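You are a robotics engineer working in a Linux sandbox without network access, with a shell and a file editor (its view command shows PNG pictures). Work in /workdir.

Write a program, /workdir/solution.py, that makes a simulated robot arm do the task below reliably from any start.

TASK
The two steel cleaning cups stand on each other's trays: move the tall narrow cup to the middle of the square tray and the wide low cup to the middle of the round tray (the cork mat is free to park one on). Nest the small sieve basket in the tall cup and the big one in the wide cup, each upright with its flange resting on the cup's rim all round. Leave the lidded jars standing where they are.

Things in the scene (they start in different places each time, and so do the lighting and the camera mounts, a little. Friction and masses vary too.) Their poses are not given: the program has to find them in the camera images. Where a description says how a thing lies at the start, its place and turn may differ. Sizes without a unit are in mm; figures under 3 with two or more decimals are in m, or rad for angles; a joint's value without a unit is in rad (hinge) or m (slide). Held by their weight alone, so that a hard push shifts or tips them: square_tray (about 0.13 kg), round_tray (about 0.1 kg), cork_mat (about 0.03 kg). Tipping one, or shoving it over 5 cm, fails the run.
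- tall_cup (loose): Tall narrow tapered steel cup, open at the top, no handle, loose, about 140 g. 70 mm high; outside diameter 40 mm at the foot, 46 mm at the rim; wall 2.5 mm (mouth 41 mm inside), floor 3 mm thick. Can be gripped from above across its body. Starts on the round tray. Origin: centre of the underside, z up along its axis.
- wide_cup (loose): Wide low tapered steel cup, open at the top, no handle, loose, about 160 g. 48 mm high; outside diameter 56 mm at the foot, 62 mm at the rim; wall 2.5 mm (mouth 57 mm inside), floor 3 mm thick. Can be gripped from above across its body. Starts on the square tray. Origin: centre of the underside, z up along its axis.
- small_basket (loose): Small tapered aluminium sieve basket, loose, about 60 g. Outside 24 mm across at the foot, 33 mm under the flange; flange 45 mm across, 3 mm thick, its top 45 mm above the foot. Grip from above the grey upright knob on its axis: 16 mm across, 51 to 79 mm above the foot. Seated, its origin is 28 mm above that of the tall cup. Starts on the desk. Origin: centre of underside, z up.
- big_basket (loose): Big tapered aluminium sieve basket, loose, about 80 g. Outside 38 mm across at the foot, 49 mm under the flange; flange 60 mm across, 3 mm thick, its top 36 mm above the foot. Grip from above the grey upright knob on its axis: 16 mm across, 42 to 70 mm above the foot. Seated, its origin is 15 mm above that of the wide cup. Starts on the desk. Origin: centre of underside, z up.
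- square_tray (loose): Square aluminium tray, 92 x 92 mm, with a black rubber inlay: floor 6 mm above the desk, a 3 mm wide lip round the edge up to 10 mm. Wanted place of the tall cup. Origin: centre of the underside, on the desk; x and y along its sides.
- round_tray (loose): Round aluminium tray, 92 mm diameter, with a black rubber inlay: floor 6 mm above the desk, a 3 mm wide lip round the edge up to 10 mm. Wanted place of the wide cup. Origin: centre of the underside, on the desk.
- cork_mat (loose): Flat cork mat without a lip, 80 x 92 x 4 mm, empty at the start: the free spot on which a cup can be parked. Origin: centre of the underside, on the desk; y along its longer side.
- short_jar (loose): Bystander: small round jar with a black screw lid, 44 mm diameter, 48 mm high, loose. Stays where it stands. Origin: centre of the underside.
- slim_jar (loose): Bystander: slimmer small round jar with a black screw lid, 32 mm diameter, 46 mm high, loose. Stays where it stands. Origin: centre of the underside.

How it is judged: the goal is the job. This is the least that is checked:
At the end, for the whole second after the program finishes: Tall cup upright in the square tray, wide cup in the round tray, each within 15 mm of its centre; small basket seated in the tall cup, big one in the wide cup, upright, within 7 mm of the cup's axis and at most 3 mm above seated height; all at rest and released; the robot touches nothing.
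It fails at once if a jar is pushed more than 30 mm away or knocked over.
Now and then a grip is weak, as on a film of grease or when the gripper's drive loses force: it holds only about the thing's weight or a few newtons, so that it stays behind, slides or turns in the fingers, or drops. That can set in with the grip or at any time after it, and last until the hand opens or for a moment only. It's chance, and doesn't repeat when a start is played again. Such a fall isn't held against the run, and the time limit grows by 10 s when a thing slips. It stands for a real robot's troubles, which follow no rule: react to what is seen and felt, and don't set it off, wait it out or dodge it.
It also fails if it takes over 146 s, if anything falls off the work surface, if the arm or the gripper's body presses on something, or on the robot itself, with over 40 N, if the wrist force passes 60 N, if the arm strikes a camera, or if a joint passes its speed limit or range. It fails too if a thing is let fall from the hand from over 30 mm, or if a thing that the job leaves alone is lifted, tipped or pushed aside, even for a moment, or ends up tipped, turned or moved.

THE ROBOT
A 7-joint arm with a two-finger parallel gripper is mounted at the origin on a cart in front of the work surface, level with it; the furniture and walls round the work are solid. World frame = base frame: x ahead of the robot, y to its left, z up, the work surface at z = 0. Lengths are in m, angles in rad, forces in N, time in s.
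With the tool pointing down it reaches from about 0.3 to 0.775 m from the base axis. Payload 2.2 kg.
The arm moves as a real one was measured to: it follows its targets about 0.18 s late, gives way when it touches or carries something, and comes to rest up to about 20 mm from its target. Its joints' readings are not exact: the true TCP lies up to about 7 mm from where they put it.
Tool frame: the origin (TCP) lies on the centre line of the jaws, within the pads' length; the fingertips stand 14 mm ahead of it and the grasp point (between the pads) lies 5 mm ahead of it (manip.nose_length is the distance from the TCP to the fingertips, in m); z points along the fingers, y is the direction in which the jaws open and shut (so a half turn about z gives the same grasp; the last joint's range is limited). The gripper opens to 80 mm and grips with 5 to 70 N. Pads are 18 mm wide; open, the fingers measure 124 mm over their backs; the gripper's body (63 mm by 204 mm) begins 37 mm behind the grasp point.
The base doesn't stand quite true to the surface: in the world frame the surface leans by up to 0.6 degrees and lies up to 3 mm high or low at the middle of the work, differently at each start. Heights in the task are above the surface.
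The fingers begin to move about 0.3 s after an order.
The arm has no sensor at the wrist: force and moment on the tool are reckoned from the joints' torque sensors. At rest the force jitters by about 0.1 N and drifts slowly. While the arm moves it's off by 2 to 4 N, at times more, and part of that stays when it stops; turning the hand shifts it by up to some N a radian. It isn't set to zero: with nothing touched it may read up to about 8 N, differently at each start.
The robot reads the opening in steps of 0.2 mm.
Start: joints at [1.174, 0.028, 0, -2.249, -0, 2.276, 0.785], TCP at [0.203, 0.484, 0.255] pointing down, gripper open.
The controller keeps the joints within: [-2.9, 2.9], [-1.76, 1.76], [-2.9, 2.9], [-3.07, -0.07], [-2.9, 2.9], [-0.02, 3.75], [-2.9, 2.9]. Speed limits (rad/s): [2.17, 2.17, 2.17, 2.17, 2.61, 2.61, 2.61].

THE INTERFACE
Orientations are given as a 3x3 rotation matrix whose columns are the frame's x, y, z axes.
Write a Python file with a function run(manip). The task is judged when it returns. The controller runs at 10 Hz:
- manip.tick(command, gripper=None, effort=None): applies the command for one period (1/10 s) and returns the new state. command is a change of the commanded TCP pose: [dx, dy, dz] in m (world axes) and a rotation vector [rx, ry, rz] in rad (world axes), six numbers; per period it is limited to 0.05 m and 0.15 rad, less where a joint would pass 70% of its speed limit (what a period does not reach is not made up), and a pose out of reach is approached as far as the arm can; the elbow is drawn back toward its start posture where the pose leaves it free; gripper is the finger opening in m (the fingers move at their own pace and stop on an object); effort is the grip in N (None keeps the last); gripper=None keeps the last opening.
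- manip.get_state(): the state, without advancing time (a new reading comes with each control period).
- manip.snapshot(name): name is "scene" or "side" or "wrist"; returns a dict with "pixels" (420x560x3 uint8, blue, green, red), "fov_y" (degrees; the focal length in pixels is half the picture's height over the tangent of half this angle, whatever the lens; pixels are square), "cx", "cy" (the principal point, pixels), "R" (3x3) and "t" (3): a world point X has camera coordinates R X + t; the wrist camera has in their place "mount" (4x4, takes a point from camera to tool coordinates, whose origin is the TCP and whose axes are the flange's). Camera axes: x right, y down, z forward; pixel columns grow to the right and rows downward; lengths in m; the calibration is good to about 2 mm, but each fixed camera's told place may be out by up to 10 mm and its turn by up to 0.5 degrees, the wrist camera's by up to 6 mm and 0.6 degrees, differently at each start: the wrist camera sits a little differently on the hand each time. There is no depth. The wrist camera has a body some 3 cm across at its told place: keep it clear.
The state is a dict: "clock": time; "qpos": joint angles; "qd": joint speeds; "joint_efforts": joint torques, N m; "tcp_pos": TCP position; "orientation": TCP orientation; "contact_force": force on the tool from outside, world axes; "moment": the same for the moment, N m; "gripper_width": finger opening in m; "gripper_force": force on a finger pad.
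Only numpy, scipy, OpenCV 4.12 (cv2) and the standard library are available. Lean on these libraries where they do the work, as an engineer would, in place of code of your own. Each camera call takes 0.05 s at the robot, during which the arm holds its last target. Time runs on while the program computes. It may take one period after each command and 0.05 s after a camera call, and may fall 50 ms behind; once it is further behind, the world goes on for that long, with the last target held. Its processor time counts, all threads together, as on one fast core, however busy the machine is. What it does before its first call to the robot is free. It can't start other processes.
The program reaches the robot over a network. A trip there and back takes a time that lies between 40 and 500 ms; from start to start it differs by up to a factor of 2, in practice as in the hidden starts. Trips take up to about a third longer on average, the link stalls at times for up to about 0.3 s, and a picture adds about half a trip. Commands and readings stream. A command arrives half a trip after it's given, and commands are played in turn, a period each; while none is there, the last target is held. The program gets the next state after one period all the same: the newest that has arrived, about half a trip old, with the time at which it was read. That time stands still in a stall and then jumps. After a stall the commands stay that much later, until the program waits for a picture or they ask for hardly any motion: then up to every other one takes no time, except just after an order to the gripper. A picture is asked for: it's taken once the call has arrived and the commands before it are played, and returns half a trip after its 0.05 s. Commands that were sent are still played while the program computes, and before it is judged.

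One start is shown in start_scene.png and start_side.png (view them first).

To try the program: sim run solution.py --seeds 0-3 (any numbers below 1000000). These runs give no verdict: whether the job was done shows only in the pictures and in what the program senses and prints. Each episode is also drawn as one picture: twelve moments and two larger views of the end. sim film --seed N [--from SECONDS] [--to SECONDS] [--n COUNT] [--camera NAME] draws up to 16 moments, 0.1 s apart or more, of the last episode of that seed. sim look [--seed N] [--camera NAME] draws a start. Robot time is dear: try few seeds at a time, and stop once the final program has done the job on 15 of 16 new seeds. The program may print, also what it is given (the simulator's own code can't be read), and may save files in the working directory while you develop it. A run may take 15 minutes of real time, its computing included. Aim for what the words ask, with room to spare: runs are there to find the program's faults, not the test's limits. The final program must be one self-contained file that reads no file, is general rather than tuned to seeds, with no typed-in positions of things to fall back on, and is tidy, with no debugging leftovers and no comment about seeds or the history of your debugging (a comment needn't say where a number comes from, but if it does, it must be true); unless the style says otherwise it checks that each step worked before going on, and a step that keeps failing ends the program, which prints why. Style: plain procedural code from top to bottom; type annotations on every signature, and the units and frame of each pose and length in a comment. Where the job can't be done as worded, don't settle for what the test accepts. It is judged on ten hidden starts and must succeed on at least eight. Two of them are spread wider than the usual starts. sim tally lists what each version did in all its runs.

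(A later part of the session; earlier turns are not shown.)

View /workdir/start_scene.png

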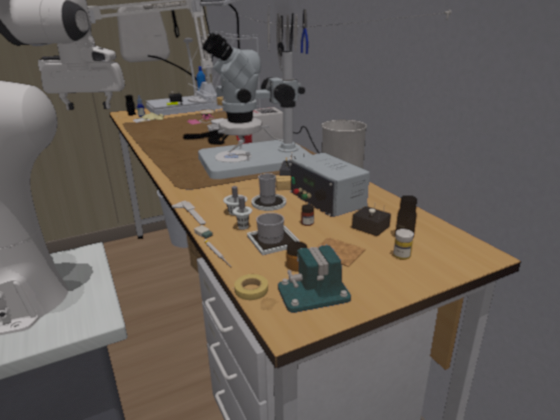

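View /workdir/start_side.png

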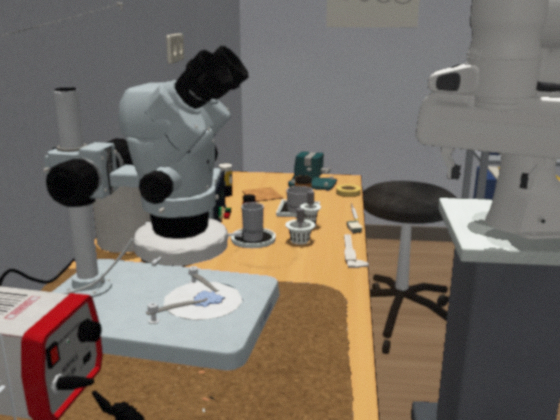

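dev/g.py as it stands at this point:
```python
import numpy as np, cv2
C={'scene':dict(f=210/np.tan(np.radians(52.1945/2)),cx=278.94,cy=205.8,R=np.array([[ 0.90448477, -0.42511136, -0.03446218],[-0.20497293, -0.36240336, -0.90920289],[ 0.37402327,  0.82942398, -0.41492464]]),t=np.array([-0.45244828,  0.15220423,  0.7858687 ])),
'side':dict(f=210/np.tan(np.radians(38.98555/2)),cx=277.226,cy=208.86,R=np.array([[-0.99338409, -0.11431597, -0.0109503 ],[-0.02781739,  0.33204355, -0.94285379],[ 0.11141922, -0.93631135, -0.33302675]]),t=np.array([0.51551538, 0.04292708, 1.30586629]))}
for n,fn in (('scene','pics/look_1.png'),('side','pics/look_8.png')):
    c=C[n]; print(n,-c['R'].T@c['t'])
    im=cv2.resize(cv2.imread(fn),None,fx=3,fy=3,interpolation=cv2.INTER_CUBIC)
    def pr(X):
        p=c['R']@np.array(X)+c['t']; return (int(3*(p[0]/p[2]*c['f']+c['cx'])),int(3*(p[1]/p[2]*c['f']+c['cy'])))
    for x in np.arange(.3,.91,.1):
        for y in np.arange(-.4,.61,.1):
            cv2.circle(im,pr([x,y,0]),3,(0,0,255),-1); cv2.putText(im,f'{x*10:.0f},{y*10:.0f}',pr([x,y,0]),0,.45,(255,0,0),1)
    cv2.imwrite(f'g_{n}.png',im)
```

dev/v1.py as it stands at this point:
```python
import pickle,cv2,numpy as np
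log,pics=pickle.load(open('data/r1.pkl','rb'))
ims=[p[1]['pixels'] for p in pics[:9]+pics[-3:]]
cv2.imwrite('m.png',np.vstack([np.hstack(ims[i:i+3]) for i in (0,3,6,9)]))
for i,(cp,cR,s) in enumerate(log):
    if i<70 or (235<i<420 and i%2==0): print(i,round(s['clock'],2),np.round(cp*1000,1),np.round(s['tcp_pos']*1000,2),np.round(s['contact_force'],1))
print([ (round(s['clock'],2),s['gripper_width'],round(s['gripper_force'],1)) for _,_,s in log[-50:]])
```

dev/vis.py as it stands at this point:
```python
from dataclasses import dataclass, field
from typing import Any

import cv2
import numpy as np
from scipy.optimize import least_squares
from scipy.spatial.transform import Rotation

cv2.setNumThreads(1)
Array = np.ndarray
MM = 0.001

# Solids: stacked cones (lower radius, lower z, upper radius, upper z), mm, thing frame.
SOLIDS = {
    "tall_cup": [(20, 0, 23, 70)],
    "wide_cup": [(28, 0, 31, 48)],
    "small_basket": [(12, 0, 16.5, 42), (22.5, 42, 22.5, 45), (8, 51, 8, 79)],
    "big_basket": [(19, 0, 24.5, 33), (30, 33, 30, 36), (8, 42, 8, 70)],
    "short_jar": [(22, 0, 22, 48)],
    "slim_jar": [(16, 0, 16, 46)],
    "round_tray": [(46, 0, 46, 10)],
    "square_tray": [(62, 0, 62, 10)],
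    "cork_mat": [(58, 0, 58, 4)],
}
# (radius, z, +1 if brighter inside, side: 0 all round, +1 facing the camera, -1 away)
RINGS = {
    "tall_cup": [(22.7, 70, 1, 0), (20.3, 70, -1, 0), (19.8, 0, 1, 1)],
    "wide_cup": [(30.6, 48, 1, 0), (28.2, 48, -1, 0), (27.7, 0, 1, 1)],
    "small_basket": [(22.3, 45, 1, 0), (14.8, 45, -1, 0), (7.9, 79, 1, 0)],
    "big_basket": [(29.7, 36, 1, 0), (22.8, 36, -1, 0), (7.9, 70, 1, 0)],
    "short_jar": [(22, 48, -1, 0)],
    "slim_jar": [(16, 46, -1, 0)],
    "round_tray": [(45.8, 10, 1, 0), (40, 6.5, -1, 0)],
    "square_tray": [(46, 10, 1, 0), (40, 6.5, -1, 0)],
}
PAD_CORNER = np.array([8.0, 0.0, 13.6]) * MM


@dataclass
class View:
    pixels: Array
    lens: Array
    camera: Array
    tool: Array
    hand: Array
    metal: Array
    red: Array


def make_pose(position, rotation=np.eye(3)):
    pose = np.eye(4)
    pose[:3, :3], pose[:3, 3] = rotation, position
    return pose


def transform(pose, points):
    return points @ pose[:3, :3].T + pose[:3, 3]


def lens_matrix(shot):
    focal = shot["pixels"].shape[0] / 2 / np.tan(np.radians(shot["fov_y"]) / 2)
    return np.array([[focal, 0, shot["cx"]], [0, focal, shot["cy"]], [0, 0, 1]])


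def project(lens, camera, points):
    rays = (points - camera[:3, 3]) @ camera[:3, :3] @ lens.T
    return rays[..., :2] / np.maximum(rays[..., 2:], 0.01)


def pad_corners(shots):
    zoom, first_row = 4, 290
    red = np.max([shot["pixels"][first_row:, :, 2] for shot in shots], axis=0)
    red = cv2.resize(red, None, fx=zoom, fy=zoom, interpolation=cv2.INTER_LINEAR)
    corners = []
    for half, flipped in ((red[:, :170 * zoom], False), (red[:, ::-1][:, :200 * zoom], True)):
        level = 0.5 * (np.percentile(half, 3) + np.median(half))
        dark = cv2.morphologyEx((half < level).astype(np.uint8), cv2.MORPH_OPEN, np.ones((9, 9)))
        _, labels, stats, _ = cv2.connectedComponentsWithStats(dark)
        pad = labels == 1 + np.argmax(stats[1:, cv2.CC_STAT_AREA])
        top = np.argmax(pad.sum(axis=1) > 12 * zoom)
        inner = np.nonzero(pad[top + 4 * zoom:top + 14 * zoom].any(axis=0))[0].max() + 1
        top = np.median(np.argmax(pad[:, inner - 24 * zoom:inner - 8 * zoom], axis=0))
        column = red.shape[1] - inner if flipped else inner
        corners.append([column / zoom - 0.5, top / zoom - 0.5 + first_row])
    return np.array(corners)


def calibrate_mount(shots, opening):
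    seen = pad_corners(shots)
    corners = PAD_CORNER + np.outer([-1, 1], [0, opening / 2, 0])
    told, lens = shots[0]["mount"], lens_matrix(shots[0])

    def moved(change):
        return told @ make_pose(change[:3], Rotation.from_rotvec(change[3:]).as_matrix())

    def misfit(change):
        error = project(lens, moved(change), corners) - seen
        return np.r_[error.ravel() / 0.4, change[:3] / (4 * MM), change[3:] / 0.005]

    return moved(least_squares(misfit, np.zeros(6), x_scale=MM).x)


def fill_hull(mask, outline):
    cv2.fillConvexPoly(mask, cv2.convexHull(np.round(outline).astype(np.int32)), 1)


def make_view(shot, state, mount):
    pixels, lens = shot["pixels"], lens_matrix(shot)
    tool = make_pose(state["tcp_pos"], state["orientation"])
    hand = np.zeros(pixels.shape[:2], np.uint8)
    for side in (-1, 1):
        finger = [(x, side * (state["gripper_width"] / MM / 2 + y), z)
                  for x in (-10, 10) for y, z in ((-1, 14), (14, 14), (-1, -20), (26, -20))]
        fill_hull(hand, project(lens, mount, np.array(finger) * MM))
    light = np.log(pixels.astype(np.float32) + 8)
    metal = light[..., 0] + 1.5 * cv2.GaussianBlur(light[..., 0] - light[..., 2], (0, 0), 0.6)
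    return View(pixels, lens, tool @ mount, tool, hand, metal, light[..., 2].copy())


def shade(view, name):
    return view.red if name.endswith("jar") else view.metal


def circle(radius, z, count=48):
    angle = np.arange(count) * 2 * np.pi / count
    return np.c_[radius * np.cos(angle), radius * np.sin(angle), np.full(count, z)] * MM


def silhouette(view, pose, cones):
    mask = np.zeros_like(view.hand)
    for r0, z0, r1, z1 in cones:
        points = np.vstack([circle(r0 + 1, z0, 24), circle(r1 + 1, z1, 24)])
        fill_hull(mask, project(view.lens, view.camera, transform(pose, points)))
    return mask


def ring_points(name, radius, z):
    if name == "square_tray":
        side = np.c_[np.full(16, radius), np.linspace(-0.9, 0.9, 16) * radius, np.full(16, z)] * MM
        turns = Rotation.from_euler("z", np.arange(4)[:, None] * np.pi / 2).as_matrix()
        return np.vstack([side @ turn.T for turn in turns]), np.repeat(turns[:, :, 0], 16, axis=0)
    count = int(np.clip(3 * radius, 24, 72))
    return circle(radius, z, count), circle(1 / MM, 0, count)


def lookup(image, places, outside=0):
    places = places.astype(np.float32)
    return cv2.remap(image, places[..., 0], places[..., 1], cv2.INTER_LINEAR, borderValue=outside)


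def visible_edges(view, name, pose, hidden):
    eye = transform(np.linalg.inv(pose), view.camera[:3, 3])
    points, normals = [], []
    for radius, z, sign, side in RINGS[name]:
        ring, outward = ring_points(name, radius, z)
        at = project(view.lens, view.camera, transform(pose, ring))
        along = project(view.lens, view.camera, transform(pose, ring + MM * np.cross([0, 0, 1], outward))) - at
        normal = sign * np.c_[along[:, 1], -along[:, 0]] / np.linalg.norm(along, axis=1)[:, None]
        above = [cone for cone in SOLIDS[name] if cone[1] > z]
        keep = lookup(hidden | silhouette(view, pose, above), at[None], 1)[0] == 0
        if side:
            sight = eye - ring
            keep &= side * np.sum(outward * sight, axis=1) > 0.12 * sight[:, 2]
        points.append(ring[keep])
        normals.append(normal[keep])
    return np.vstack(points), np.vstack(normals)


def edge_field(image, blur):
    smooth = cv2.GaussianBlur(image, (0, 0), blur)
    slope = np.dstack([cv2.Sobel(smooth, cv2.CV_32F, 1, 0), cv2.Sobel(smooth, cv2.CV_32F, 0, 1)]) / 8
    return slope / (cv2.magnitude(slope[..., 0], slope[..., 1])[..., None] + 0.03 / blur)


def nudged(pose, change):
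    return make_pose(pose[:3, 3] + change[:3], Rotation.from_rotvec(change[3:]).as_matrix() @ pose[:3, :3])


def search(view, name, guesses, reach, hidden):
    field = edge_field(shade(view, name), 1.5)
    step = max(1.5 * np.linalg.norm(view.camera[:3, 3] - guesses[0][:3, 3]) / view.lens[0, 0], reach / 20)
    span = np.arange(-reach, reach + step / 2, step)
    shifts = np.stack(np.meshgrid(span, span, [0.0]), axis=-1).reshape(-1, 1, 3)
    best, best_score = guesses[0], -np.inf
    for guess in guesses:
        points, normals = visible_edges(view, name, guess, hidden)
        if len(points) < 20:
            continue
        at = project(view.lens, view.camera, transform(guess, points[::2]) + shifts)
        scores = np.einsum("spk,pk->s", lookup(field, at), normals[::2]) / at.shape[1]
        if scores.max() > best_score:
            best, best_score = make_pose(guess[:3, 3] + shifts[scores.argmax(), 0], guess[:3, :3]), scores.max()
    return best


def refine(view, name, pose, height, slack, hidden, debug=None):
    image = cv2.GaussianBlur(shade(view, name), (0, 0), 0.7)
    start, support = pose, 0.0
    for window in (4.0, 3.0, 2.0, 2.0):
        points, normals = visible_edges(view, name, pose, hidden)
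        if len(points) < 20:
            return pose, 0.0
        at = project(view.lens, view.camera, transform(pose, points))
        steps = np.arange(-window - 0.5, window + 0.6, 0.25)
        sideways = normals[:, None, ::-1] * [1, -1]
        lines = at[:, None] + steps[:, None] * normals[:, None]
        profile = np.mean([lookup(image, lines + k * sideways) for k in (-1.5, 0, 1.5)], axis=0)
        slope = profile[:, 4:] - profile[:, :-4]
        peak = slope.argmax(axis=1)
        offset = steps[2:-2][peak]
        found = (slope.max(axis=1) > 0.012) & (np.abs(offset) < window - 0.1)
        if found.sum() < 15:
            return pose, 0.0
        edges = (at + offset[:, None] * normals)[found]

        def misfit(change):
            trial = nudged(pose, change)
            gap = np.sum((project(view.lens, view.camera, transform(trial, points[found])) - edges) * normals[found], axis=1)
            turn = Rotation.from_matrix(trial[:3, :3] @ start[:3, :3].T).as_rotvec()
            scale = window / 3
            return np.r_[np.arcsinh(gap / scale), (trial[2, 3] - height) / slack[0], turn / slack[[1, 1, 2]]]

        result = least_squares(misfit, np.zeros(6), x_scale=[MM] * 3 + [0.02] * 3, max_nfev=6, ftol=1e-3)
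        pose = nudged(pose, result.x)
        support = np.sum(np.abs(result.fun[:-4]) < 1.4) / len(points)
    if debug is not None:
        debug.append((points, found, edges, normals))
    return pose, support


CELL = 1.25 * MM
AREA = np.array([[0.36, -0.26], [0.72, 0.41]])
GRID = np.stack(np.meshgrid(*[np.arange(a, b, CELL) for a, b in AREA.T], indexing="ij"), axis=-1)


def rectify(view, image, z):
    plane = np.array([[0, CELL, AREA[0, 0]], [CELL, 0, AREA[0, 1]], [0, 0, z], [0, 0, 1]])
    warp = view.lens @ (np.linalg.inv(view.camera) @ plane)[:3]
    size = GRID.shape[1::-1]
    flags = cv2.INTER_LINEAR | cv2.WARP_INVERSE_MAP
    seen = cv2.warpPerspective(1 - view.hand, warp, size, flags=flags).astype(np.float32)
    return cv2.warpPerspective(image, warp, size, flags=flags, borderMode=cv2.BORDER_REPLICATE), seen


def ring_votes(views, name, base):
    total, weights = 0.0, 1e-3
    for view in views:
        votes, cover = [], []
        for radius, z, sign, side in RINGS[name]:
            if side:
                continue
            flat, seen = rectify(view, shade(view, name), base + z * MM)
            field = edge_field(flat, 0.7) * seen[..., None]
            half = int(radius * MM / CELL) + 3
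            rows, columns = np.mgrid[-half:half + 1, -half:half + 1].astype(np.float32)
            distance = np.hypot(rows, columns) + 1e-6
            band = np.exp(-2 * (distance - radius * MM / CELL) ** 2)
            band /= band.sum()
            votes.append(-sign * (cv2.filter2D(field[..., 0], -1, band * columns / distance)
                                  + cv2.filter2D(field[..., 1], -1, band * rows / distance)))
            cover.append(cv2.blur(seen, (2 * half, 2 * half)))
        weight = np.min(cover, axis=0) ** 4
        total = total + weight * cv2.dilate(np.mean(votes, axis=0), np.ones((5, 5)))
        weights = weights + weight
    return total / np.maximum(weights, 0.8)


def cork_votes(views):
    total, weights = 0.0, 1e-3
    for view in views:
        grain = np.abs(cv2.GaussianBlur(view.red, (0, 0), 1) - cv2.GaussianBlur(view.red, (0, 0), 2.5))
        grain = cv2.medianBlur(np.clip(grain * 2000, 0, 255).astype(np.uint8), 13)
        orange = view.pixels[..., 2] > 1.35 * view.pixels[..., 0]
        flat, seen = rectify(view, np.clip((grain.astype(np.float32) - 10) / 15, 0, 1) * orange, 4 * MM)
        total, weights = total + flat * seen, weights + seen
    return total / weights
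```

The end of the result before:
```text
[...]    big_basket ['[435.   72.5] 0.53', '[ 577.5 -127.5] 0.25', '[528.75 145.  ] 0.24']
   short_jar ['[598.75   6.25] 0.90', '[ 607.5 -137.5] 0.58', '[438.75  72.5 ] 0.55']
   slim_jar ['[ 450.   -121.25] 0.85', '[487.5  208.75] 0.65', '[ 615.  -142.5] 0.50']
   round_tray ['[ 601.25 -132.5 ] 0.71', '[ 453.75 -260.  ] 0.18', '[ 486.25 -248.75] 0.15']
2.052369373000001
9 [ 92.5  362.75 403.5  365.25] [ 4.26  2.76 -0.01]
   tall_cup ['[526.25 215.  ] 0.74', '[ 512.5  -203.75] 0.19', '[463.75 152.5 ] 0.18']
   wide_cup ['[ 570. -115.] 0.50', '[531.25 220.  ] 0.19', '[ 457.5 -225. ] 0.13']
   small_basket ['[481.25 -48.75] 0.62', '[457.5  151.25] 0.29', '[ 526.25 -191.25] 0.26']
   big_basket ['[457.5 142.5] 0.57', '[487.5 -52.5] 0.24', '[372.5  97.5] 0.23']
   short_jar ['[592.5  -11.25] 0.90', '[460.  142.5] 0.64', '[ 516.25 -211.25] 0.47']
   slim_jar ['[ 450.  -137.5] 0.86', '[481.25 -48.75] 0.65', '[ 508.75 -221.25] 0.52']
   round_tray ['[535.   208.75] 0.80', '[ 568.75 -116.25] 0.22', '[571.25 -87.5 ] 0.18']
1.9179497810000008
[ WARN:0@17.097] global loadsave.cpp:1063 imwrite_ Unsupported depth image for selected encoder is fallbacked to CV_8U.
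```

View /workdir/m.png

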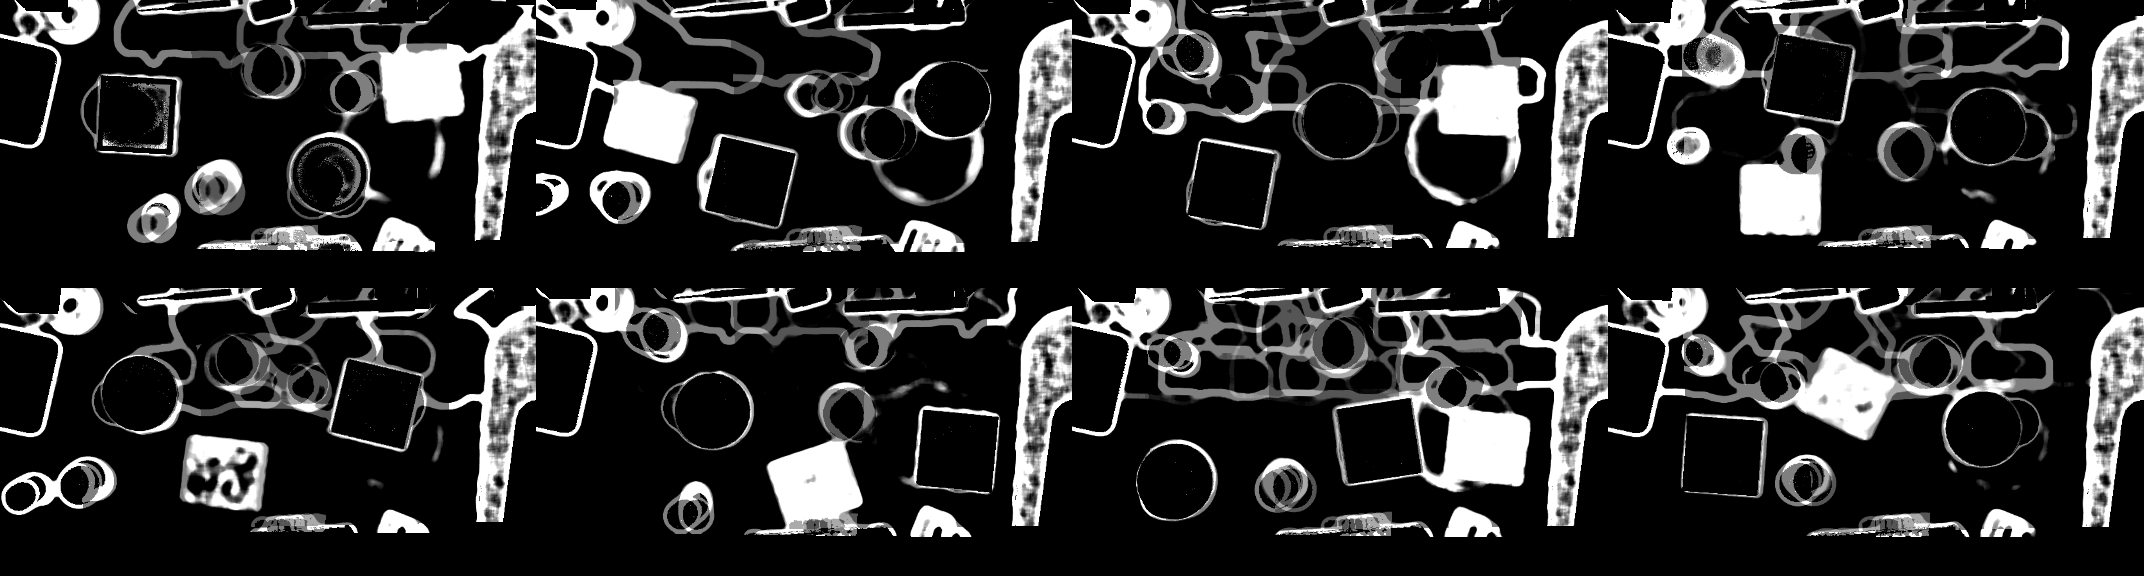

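```bash
cd /workdir; cat > dev/t2.py <<'E'
import pickle,sys,time;sys.path.insert(0,'dev')
from vis import *
np.set_printoptions(linewidth=200,suppress=True,precision=1)
tiles=[];RES={}
for k in range(1,10):
    log,pics=pickle.load(open(f'data/r{k}.pkl','rb'))
    o=0 if k==1 else 1
    shots=[p[1] for p in pics[:4+3*(k==1)]];m=calibrate_mount(shots,pics[0][3]['gripper_width'])
    print(k,(m-shots[0]['mount'])[:3,3]*1000)
    allv=[make_view(p[1],p[3],m) for p in pics[o:9]];views=allv[:3];P={}
    for name in RINGS:
        if name=='square_tray': continue
        b=.006 if 'cup' in name else 0
        v=cv2.GaussianBlur(ring_votes(views,name,b),(0,0),1);i=np.unravel_index(v.argmax(),v.shape);P[name]=make_pose([*GRID[i],b])
    P['square_tray']=make_pose([*P['wide_cup'][:2,3],0])
    for name,g in P.items():
        if 'jar' in name: continue
        r=[]
        for n,v in enumerate(allv):
            c=project(v.lens,v.camera,g[:3,3]+[0,0,SOLIDS[name][0][3]*MM])
            if not(50<c[0]<510 and 40<c[1]<370): continue
            hid=v.hand.copy();gs=[g];reach=.008
            if 'tray' in name:
                cup='wide_cup' if 'sq' in name else 'tall_cup';hid|=silhouette(v,P[cup],SOLIDS[cup])
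            if 'sq' in name and not r: gs=[nudged(g,np.r_[0,0,0,0,0,a]) for a in np.arange(-.78,.78,.06)];reach=.022
            t=time.process_time();d=[]
            p=search(v,name,gs,reach,hid);p,s=refine(v,name,p,g[2,3],np.array([.006,.01,.1 if 'sq' in name else .001]),hid,d);t=time.process_time()-t
            if 'sq' in name and not r: g=p
            r.append(f'{n}:{p[:3,3]*1000} {s:.2f}')
            if d:
                pts,f,e,nn=d[0];at=project(v.lens,v.camera,transform(p,pts))
                gap=np.sum((e-at[f])*nn[f],1)*np.linalg.norm(v.camera[:3,3]-p[:3,3])/445*1000
                eye=transform(np.linalg.inv(p),v.camera[:3,3]);near=(pts[f,:2]@eye[:2])>0
                for z,rr,gp,ne in zip(pts[f,2],np.abs(pts[f,:2]).max(1) if 'sq' in name else np.hypot(*pts[f,:2].T),gap,near): RES.setdefault((name,n>2,round(rr*1000,1),round(z*1000),bool(ne)),[]).append(gp)
                if n>2 or k==5:
                    im=cv2.resize(v.pixels,None,fx=3,fy=3);
                    for a in at: cv2.circle(im,tuple((a*3+1).astype(int)),1,(0,0,255),-1)
                    w=int(np.ptp(at,axis=0).max()*1.7+10);c=(at.max(0)+at.min(0))*1.5
                    tiles.append(cv2.resize(cv2.getRectSubPix(im,(2*w,2*w),tuple(c)),(330,330),interpolation=cv2.INTER_AREA))
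        print('  ',name,*r,f'{t:.2f}s')
for k in sorted(RES): print(k,len(RES[k]),round(np.median(RES[k]),2))
print(len(tiles));tiles=tiles[:36]
cv2.imwrite('m.png',np.vstack([np.hstack(tiles[i:i+6]) for i in range(0,len(tiles)-5,6)]))
E
python3 dev/t2.py
```

View /workdir/m.png

```text
1 [ 6.  -1.4  0.6]
   tall_cup 2:[500.3 -85.1  11.7] 0.90 3:[499.7 -86.1   8.9] 0.97 0.06s
   wide_cup 1:[579.3  44.4  14.3] 0.91 2:[579.7  41.7  14.2] 0.81 4:[579.4  42.4  11.5] 0.87 7:[577.9  38.5  11.8] 0.83 8:[579.1  42.5  11.2] 0.91 0.09s
   small_basket 0:[484.5 274.4   4.1] 0.89 5:[483.4 272.4   2.1] 0.93 0.06s
   big_basket 1:[452.3  18.5   5.2] 0.79 2:[451.5  16.4   3.5] 0.94 3:[452.2  15.    2.9] 0.74 4:[452.1  16.2   3.8] 0.79 7:[449.7  12.6   2.6] 0.73 8:[451.1  16.    2.9] 0.75 0.07s
   round_tray 1:[509.9 -91.6   3.3] 0.97 2:[510.  -93.1   3.5] 1.00 3:[509.3 -94.2   2.5] 0.89 0.06s
   square_tray 0:[578.8  48.2   4.6] 1.00 1:[579.2  47.6   5.1] 1.00 2:[579.3  45.4   5.6] 1.00 3:[578.8  44.7   3.1] 0.98 4:[578.5  45.2   4. ] 0.90 6:[575.6  48.    4.3] 1.00 7:[577.2  41.5   4.7] 0.85 8:[578.3  45.5   3.9] 0.90 0.06s
2 [ 5.2  4.5 -0.3]
   tall_cup 0:[584.1 148.5   8.9] 0.92 1:[584.5 147.9   8.9] 0.96 0.09s
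   wide_cup 1:[501.6 -91.7  10.4] 0.89 2:[502.1 -93.8  10.9] 0.99 0.10s
   small_basket 0:[479.8 171.2  -0.8] 0.91 1:[480.4 170.3   0.2] 0.91 5:[479.5 168.7   0.2] 0.88 6:[480.  168.4   0.4] 0.87 0.10s
   big_basket 0:[453.3  75.6   2. ] 0.90 1:[453.7  74.9   0.9] 0.93 2:[454.4  72.1   2.1] 0.81 0.11s
   round_tray 0:[576.6 151.5   1.7] 1.00 1:[576.9 151.1   1.4] 1.00 0.08s
   square_tray 1:[503.4 -87.7   2.6] 1.00 2:[503.6 -89.6   2.1] 1.00 0.07s
3 [ 7.5 -0.1 -1.7]
   tall_cup 0:[487.1 255.9  10. ] 0.98 0.10s
   wide_cup 1:[587.5   5.9  10.9] 0.94 2:[587.6   3.6  10.1] 0.90 0.11s
   small_basket 0:[480.5 106.8   0. ] 0.89 1:[480.7 106.4  -1.6] 0.94 5:[479.7 103.1  -0. ] 0.87 6:[478.2 101.9  -1.8] 0.85 0.10s
   big_basket 0:[525.7 172.6   1.4] 0.93 1:[526.2 172.6   1.3] 0.95 5:[525.  168.2   0.1] 0.83 6:[525.1 167.9  -0.5] 0.79 0.10s
   round_tray 0:[484.4 259.2   1.7] 1.00 0.09s
   square_tray 1:[585.5   8.3   2.5] 1.00 2:[585.7   6.2   1.5] 1.00 6:[583.8   4.1   1.2] 1.00 0.11s
4 [2.2 0.3 1.1]
   tall_cup 0:[512.5  81.7   5.8] 0.97 1:[511.6  80.9   6.9] 1.00 0.05s
   wide_cup 1:[591.7 -56.7   8.8] 0.94 2:[591.  -59.3  10.2] 0.94 3:[591.6 -59.5   5.9] 0.80 4:[592.  -60.    5.8] 0.81 0.07s
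   small_basket 1:[482.3 -47.1  -3.5] 0.92 2:[483.5 -48.9  -2.7] 0.86 0.06s
   big_basket 0:[438.3 157.9  -1. ] 0.81 1:[437.5 156.7  -2.4] 0.83 5:[438.4 154.   -1.9] 0.79 6:[438.7 154.   -1.8] 0.77 0.08s
   round_tray 0:[510.7  75.8  -1.6] 1.00 1:[511.   75.4  -0.9] 1.00 2:[511.4  73.5  -1. ] 1.00 3:[510.4  73.3  -3.3] 0.97 0.08s
   square_tray 1:[589.  -59.7   0.9] 1.00 2:[589.5 -61.9   0.4] 1.00 3:[588.6 -62.2  -1.1] 0.90 4:[588.9 -62.7  -1.3] 0.83 0.06s
5 [ 2.2  0.5 -6.1]
   tall_cup 0:[526.5 224.1  12.2] 0.90 0.07s
   wide_cup 1:[463.8 -13.8  12.7] 0.91 2:[464.3 -15.7  13.2] 0.90 0.06s
   small_basket 1:[548.3 -12.9   2.7] 0.88 2:[548.  -14.6   2. ] 0.93 0.07s
   big_basket 0:[547.6 113.6   4.3] 0.90 1:[547.6 113.4   2.6] 0.95 0.06s
   round_tray 0:[517.5 213.9   4.2] 1.00 1:[517.3 213.7   3.7] 1.00 0.07s
   square_tray 1:[458.2  -7.4   5. ] 1.00 2:[458.2  -9.4   5. ] 1.00 0.06s
6 [-0.9 -0.7 -4.4]
   tall_cup 1:[504.  -76.    6.6] 0.98 2:[503.5 -78.3   7.3] 1.00 0.06s
   wide_cup 0:[504.8 211.7  11.1] 1.00 1:[504.9 211.   10.6] 0.90 0.07s
   small_basket 0:[483.3 119.9  -1.2] 0.92 1:[483.2 119.3  -1.2] 0.90 0.10s
   big_basket 1:[454.6  34.7  -1.1] 0.93 2:[454.9  32.6   0.5] 0.91 0.08s
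   round_tray 1:[491.7 -84.8  -1.1] 1.00 2:[491.6 -86.2  -0.6] 1.00 0.06s
   square_tray 0:[504.8 209.3   2. ] 1.00 1:[504.8 208.8   2.2] 1.00 0.06s
7 [ 2.6 -1.3  2.9]
   tall_cup 1:[511.4 -40.3  11.3] 0.96 2:[511.7 -42.2  11.9] 1.00 0.10s
   wide_cup 0:[566.9 262.7  14. ] 0.95 0.11s
   small_basket 0:[443.5 152.9   2.3] 0.87 1:[443.6 152.5   2.5] 0.92 0.11s
   big_basket 0:[517.5 126.6   3.4] 0.93 1:[518.  126.8   2.6] 0.96 0.11s
   round_tray 1:[513.3 -38.9   3.9] 1.00 2:[513.4 -40.6   3.6] 1.00 0.10s
   square_tray 0:[561.9 264.8   5.1] 1.00 0.49s
8 [ 2.9  2.3 -0.1]
   tall_cup 2:[ 598.1 -130.2   10.4] 0.92 0.09s
   wide_cup 0:[553.7 127.4  13.6] 0.90 1:[553.4 125.6  13.3] 0.89 0.11s
   small_basket 0:[487.3 209.1   0.7] 0.96 1:[486.8 209.2   0.9] 0.90 0.09s
   big_basket 0:[437.2  74.4   3.9] 0.85 1:[437.5  73.2   3.4] 0.90 2:[436.9  70.8   1.8] 0.87 0.10s
   round_tray 2:[ 599.5 -131.     3.1] 1.00 0.10s
   square_tray 0:[549.9 124.3   5.2] 1.00 1:[549.7 123.5   3.9] 0.99 0.05s
9 [ 4.3  2.8 -0. ]
   tall_cup 0:[526.3 215.3   9.2] 1.00 1:[526.9 214.2   7.7] 0.99 0.09s
   wide_cup 2:[ 569.2 -114.4   11.6] 0.96 0.10s
   small_basket 1:[481.8 -47.6   0.1] 0.90 2:[482.3 -48.7  -0.6] 0.90 0.10s
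   big_basket 0:[457.8 143.1   0.9] 0.95 1:[458.6 142.1   1.1] 0.91 0.10s
   round_tray 0:[535.3 208.5   1.3] 1.00 1:[535.4 208.1   0.7] 1.00 0.08s
   square_tray 1:[ 568.2 -114.5    3.3] 1.00 2:[ 568.2 -116.7    2.5] 1.00 0.08s
('big_basket', False, np.float64(7.9), 70, False) 131 0.6
('big_basket', False, np.float64(7.9), 70, True) 214 0.74
('big_basket', False, np.float64(22.8), 36, False) 607 -0.01
('big_basket', False, np.float64(22.8), 36, True) 609 -0.19
('big_basket', False, np.float64(29.7), 36, False) 712 -0.01
('big_basket', False, np.float64(29.7), 36, True) 720 -0.01
('big_basket', True, np.float64(7.9), 70, False) 19 0.02
('big_basket', True, np.float64(7.9), 70, True) 62 0.31
('big_basket', True, np.float64(22.8), 36, False) 150 0.0
('big_basket', True, np.float64(22.8), 36, True) 172 -0.29
('big_basket', True, np.float64(29.7), 36, False) 185 0.01
('big_basket', True, np.float64(29.7), 36, True) 264 -0.19
('round_tray', False, np.float64(40.0), 7, False) 404 -0.01
('round_tray', False, np.float64(40.0), 7, True) 589 -0.02
('round_tray', False, np.float64(45.8), 10, False) 461 -0.01
('round_tray', False, np.float64(45.8), 10, True) 609 -0.02
('round_tray', True, np.float64(40.0), 7, False) 20 -0.01
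('round_tray', True, np.float64(40.0), 7, True) 70 -0.0
('round_tray', True, np.float64(45.8), 10, False) 23 -0.0
('round_tray', True, np.float64(45.8), 10, True) 55 0.0
('small_basket', False, np.float64(7.9), 79, False) 93 0.51
('small_basket', False, np.float64(7.9), 79, True) 192 0.44
('small_basket', False, np.float64(14.8), 45, False) 213 -0.21
('small_basket', False, np.float64(14.8), 45, True) 365 -0.06
('small_basket', False, np.float64(22.3), 45, False) 499 -0.0
('small_basket', False, np.float64(22.3), 45, True) 561 -0.02
('small_basket', True, np.float64(7.9), 79, False) 28 0.47
('small_basket', True, np.float64(7.9), 79, True) 50 0.4
('small_basket', True, np.float64(14.8), 45, False) 50 0.0
('small_basket', True, np.float64(14.8), 45, True) 106 -0.14
('small_basket', True, np.float64(22.3), 45, False) 99 -0.01
('small_basket', True, np.float64(22.3), 45, True) 151 -0.12
('square_tray', False, np.float64(40.0), 7, False) 312 0.01
('square_tray', False, np.float64(40.0), 7, True) 576 -0.0
('square_tray', False, np.float64(46.0), 10, False) 473 0.01
('square_tray', False, np.float64(46.0), 10, True) 576 -0.0
('square_tray', True, np.float64(40.0), 7, False) 76 0.03
('square_tray', True, np.float64(40.0), 7, True) 245 0.01
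('square_tray', True, np.float64(46.0), 10, False) 133 0.04
('square_tray', True, np.float64(46.0), 10, True) 207 0.0
('tall_cup', False, np.float64(19.8), 0, True) 132 -0.0
('tall_cup', False, np.float64(20.3), 70, False) 420 0.02
('tall_cup', False, np.float64(20.3), 70, True) 403 0.02
('tall_cup', False, np.float64(22.7), 70, False) 437 0.01
('tall_cup', False, np.float64(22.7), 70, True) 474 0.02
('tall_cup', True, np.float64(19.8), 0, True) 22 0.01
('tall_cup', True, np.float64(20.3), 70, False) 30 0.16
('tall_cup', True, np.float64(20.3), 70, True) 30 0.14
('tall_cup', True, np.float64(22.7), 70, False) 34 0.14
('tall_cup', True, np.float64(22.7), 70, True) 31 0.14
('wide_cup', False, np.float64(27.7), 0, True) 169 0.01
('wide_cup', False, np.float64(28.2), 48, False) 576 0.01
('wide_cup', False, np.float64(28.2), 48, True) 494 0.2
('wide_cup', False, np.float64(30.6), 48, False) 500 0.02
('wide_cup', False, np.float64(30.6), 48, True) 573 0.19
('wide_cup', True, np.float64(27.7), 0, True) 71 0.01
('wide_cup', True, np.float64(28.2), 48, False) 178 0.07
('wide_cup', True, np.float64(28.2), 48, True) 136 0.15
('wide_cup', True, np.float64(30.6), 48, False) 134 0.13
('wide_cup', True, np.float64(30.6), 48, True) 168 0.12
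40
```

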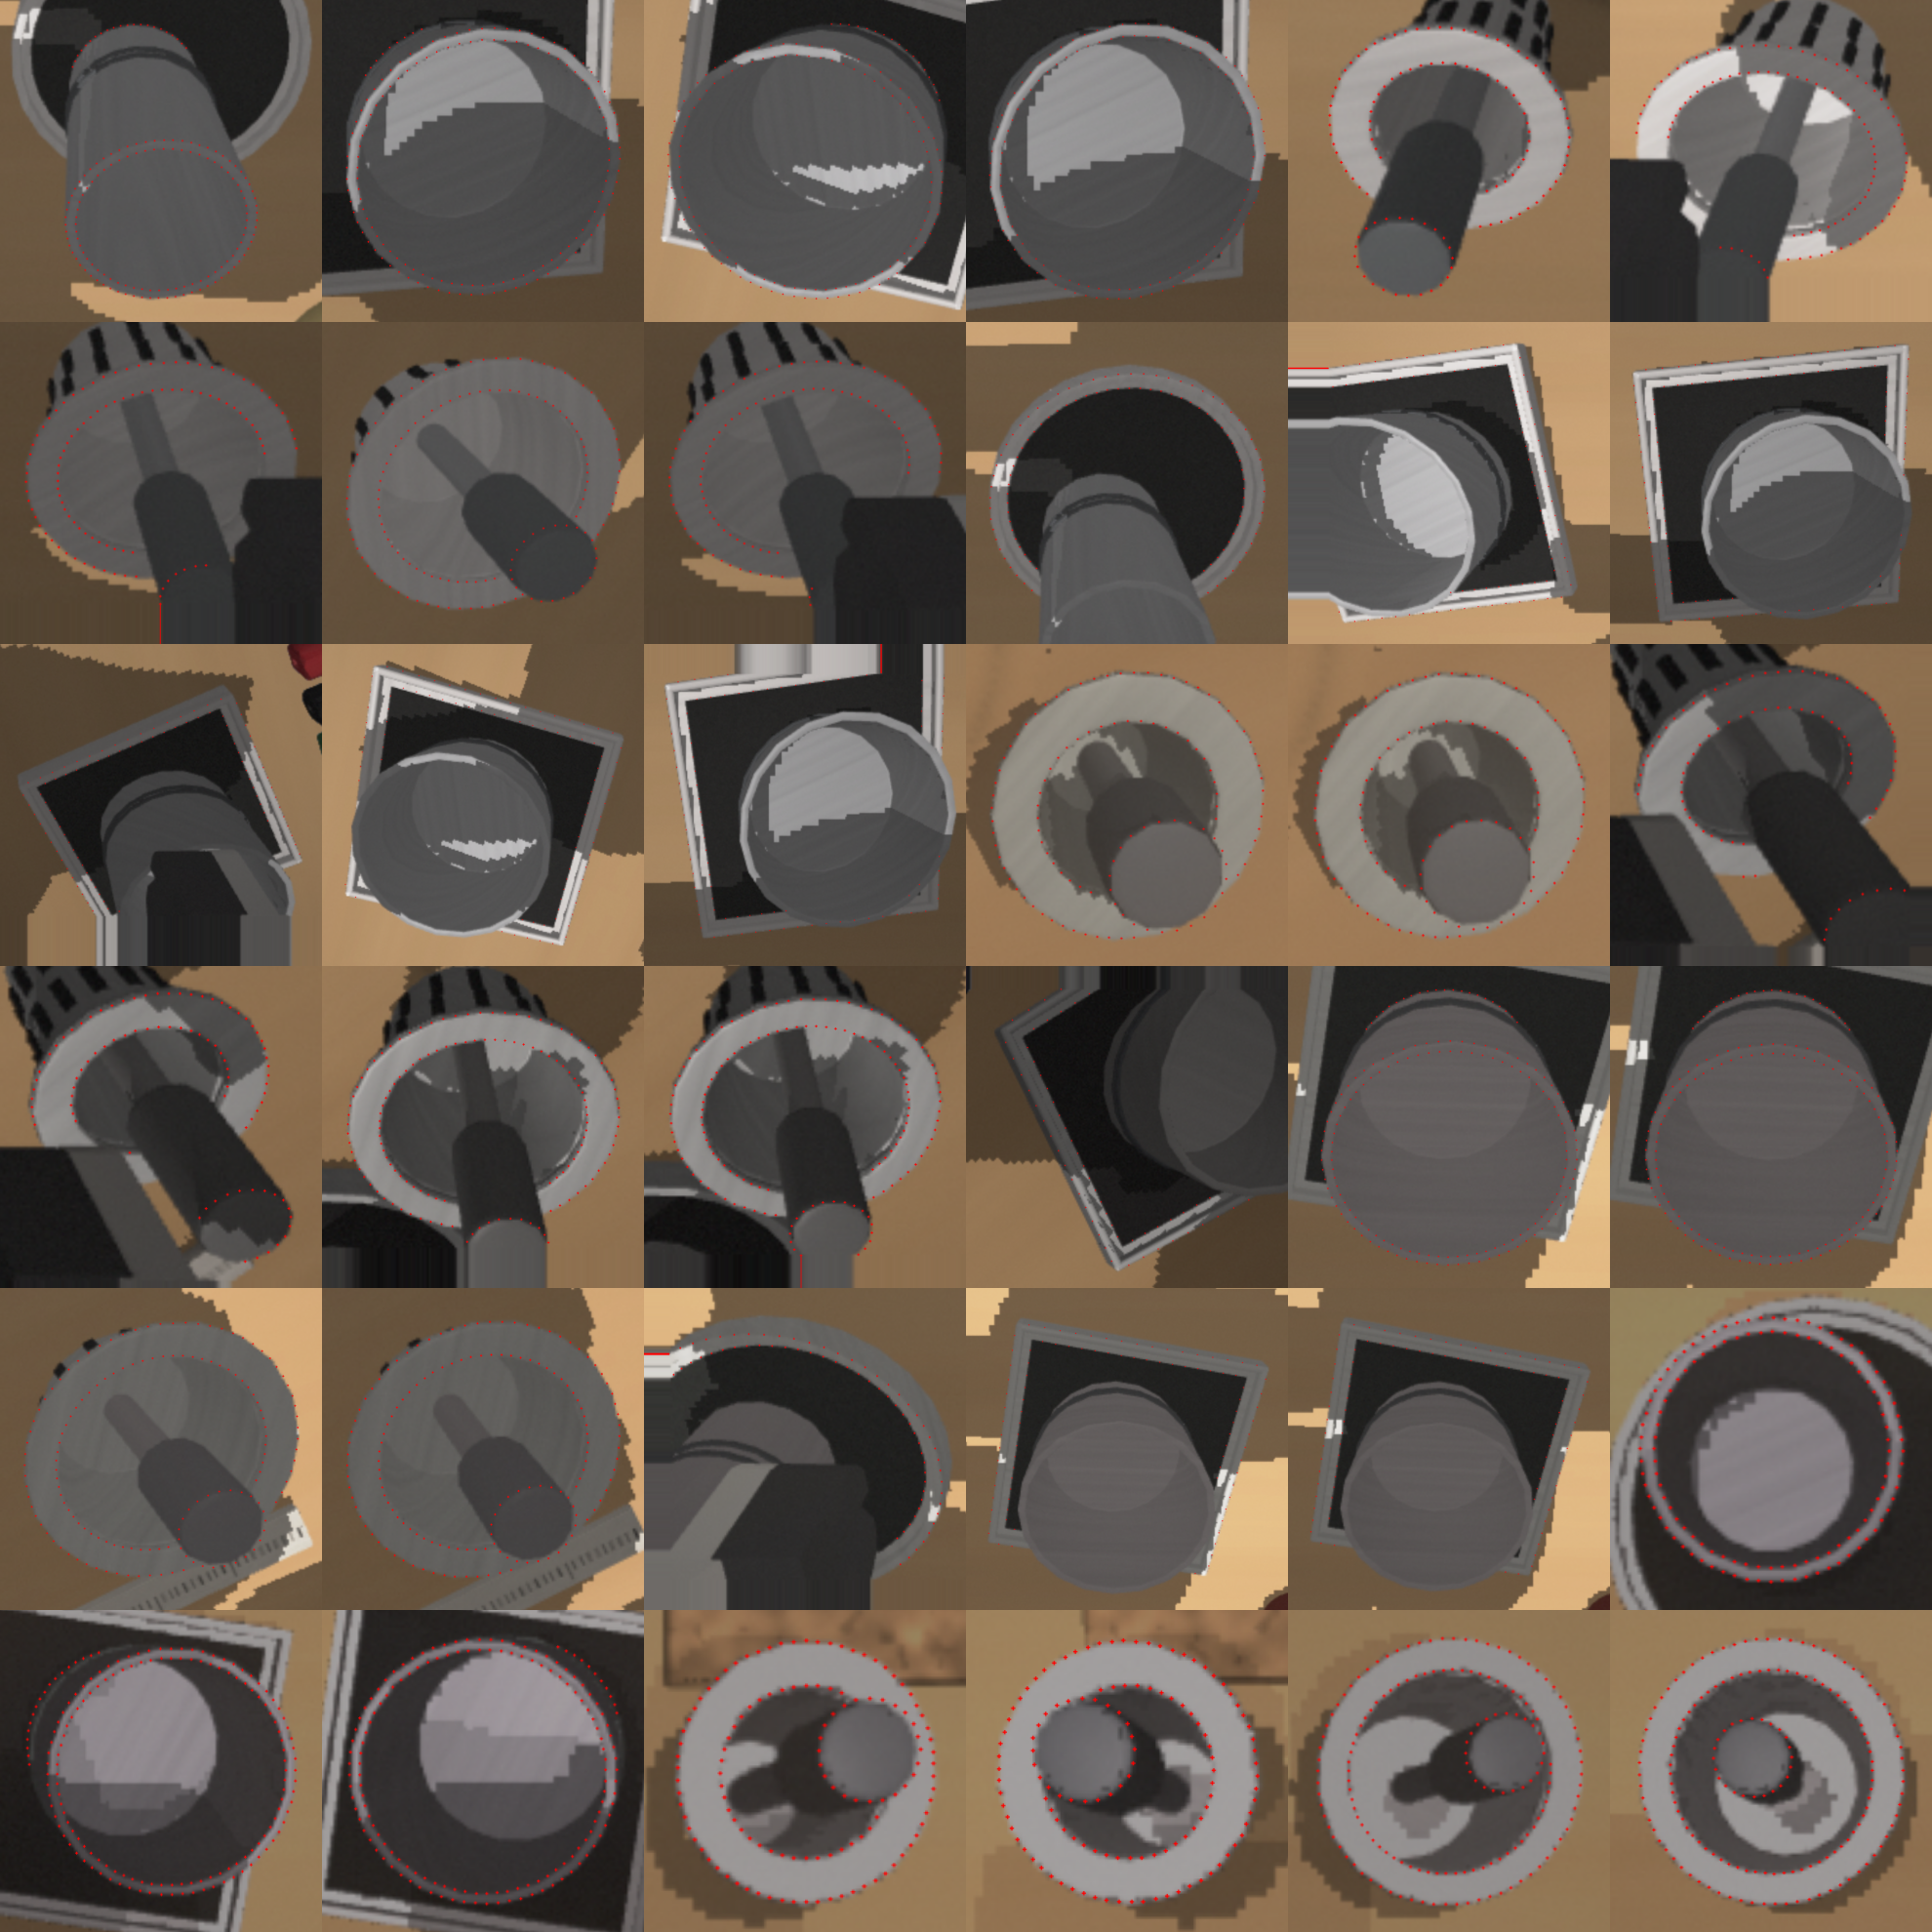

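```bash
cd /workdir; sed -i 's/PAD_CORNER = np.array(\[8.0/PAD_CORNER = np.array([4.8/' dev/vis.py; cat > dev/t3.py <<'E'
import pickle,sys,time;sys.path.insert(0,'dev')
from vis import *
exec(open('dev/g.py').read().split('for n,fn')[0])
F=[((0.675,0.025),(0.675,0.215),(0.83,0.23),(0.83,0.04),.10),]
def box(cx,cy,lx,ly,a,h):
    c,s=np.cos(a),np.sin(a);return np.array([[cx+c*i*lx/2-s*j*ly/2,cy+s*i*lx/2+c*j*ly/2,z] for z in (0,h) for i,j in ((-1,-1),(1,-1),(1,1),(-1,1))])
B=[box(.752,.128,.14,.19,.1,.098),box(.672,.115,.03,.075,.1,.04),box(.48,-.228,.075,.07,-.2,.085),box(.468,-.232,.125,.09,-.2,.02),box(.425,-.222,.04,.05,-.2,.055),box(.68,.27,.05,.05,-.4,.035),box(.65,.53,.32,.21,-.1,.03),box(.64,.52,.22,.14,-.1,.43),box(.735,-.055,.075,.075,.4,.045),box(.705,-.205,.04,.04,0,.065),box(.775,-.135,.045,.045,0,.1),box(.375,-.162,.06,.06,0,.02)]
def draw(im,pr):
    for b in B:
        p=np.array([pr(x) for x in b]).astype(int)
        if np.abs(p).max()>4000: continue
        for i in range(4):
            for a,c in ((i,(i+1)%4),(i+4,(i+1)%4+4),(i,i+4)): cv2.line(im,tuple(p[a]),tuple(p[c]),(0,255,0),1)
    return im
o=[]
for n,fn in (('scene','pics/look_1.png'),('side','pics/look_8.png')):
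    c=C[n]
    def pr(X):
        p=c['R']@np.array(X)+c['t']; return 2*(p[:2]/p[2]*c['f']+[c['cx'],c['cy']])
    o.append(draw(cv2.resize(cv2.imread(fn),None,fx=2,fy=2),pr))
log,pics=pickle.load(open(f'data/r1.pkl','rb'));m=calibrate_mount([p[1] for p in pics[:7]],.0805)
w=[]
for i in (0,1,2,6):
    v=make_view(pics[i][1],pics[i][3],m);w.append(draw(v.pixels.copy(),lambda X:project(v.lens,v.camera,X)))
cv2.imwrite('m.png',np.vstack([np.hstack(o),np.hstack(w)]))
E
python3 dev/t3.py
```

View /workdir/m.png

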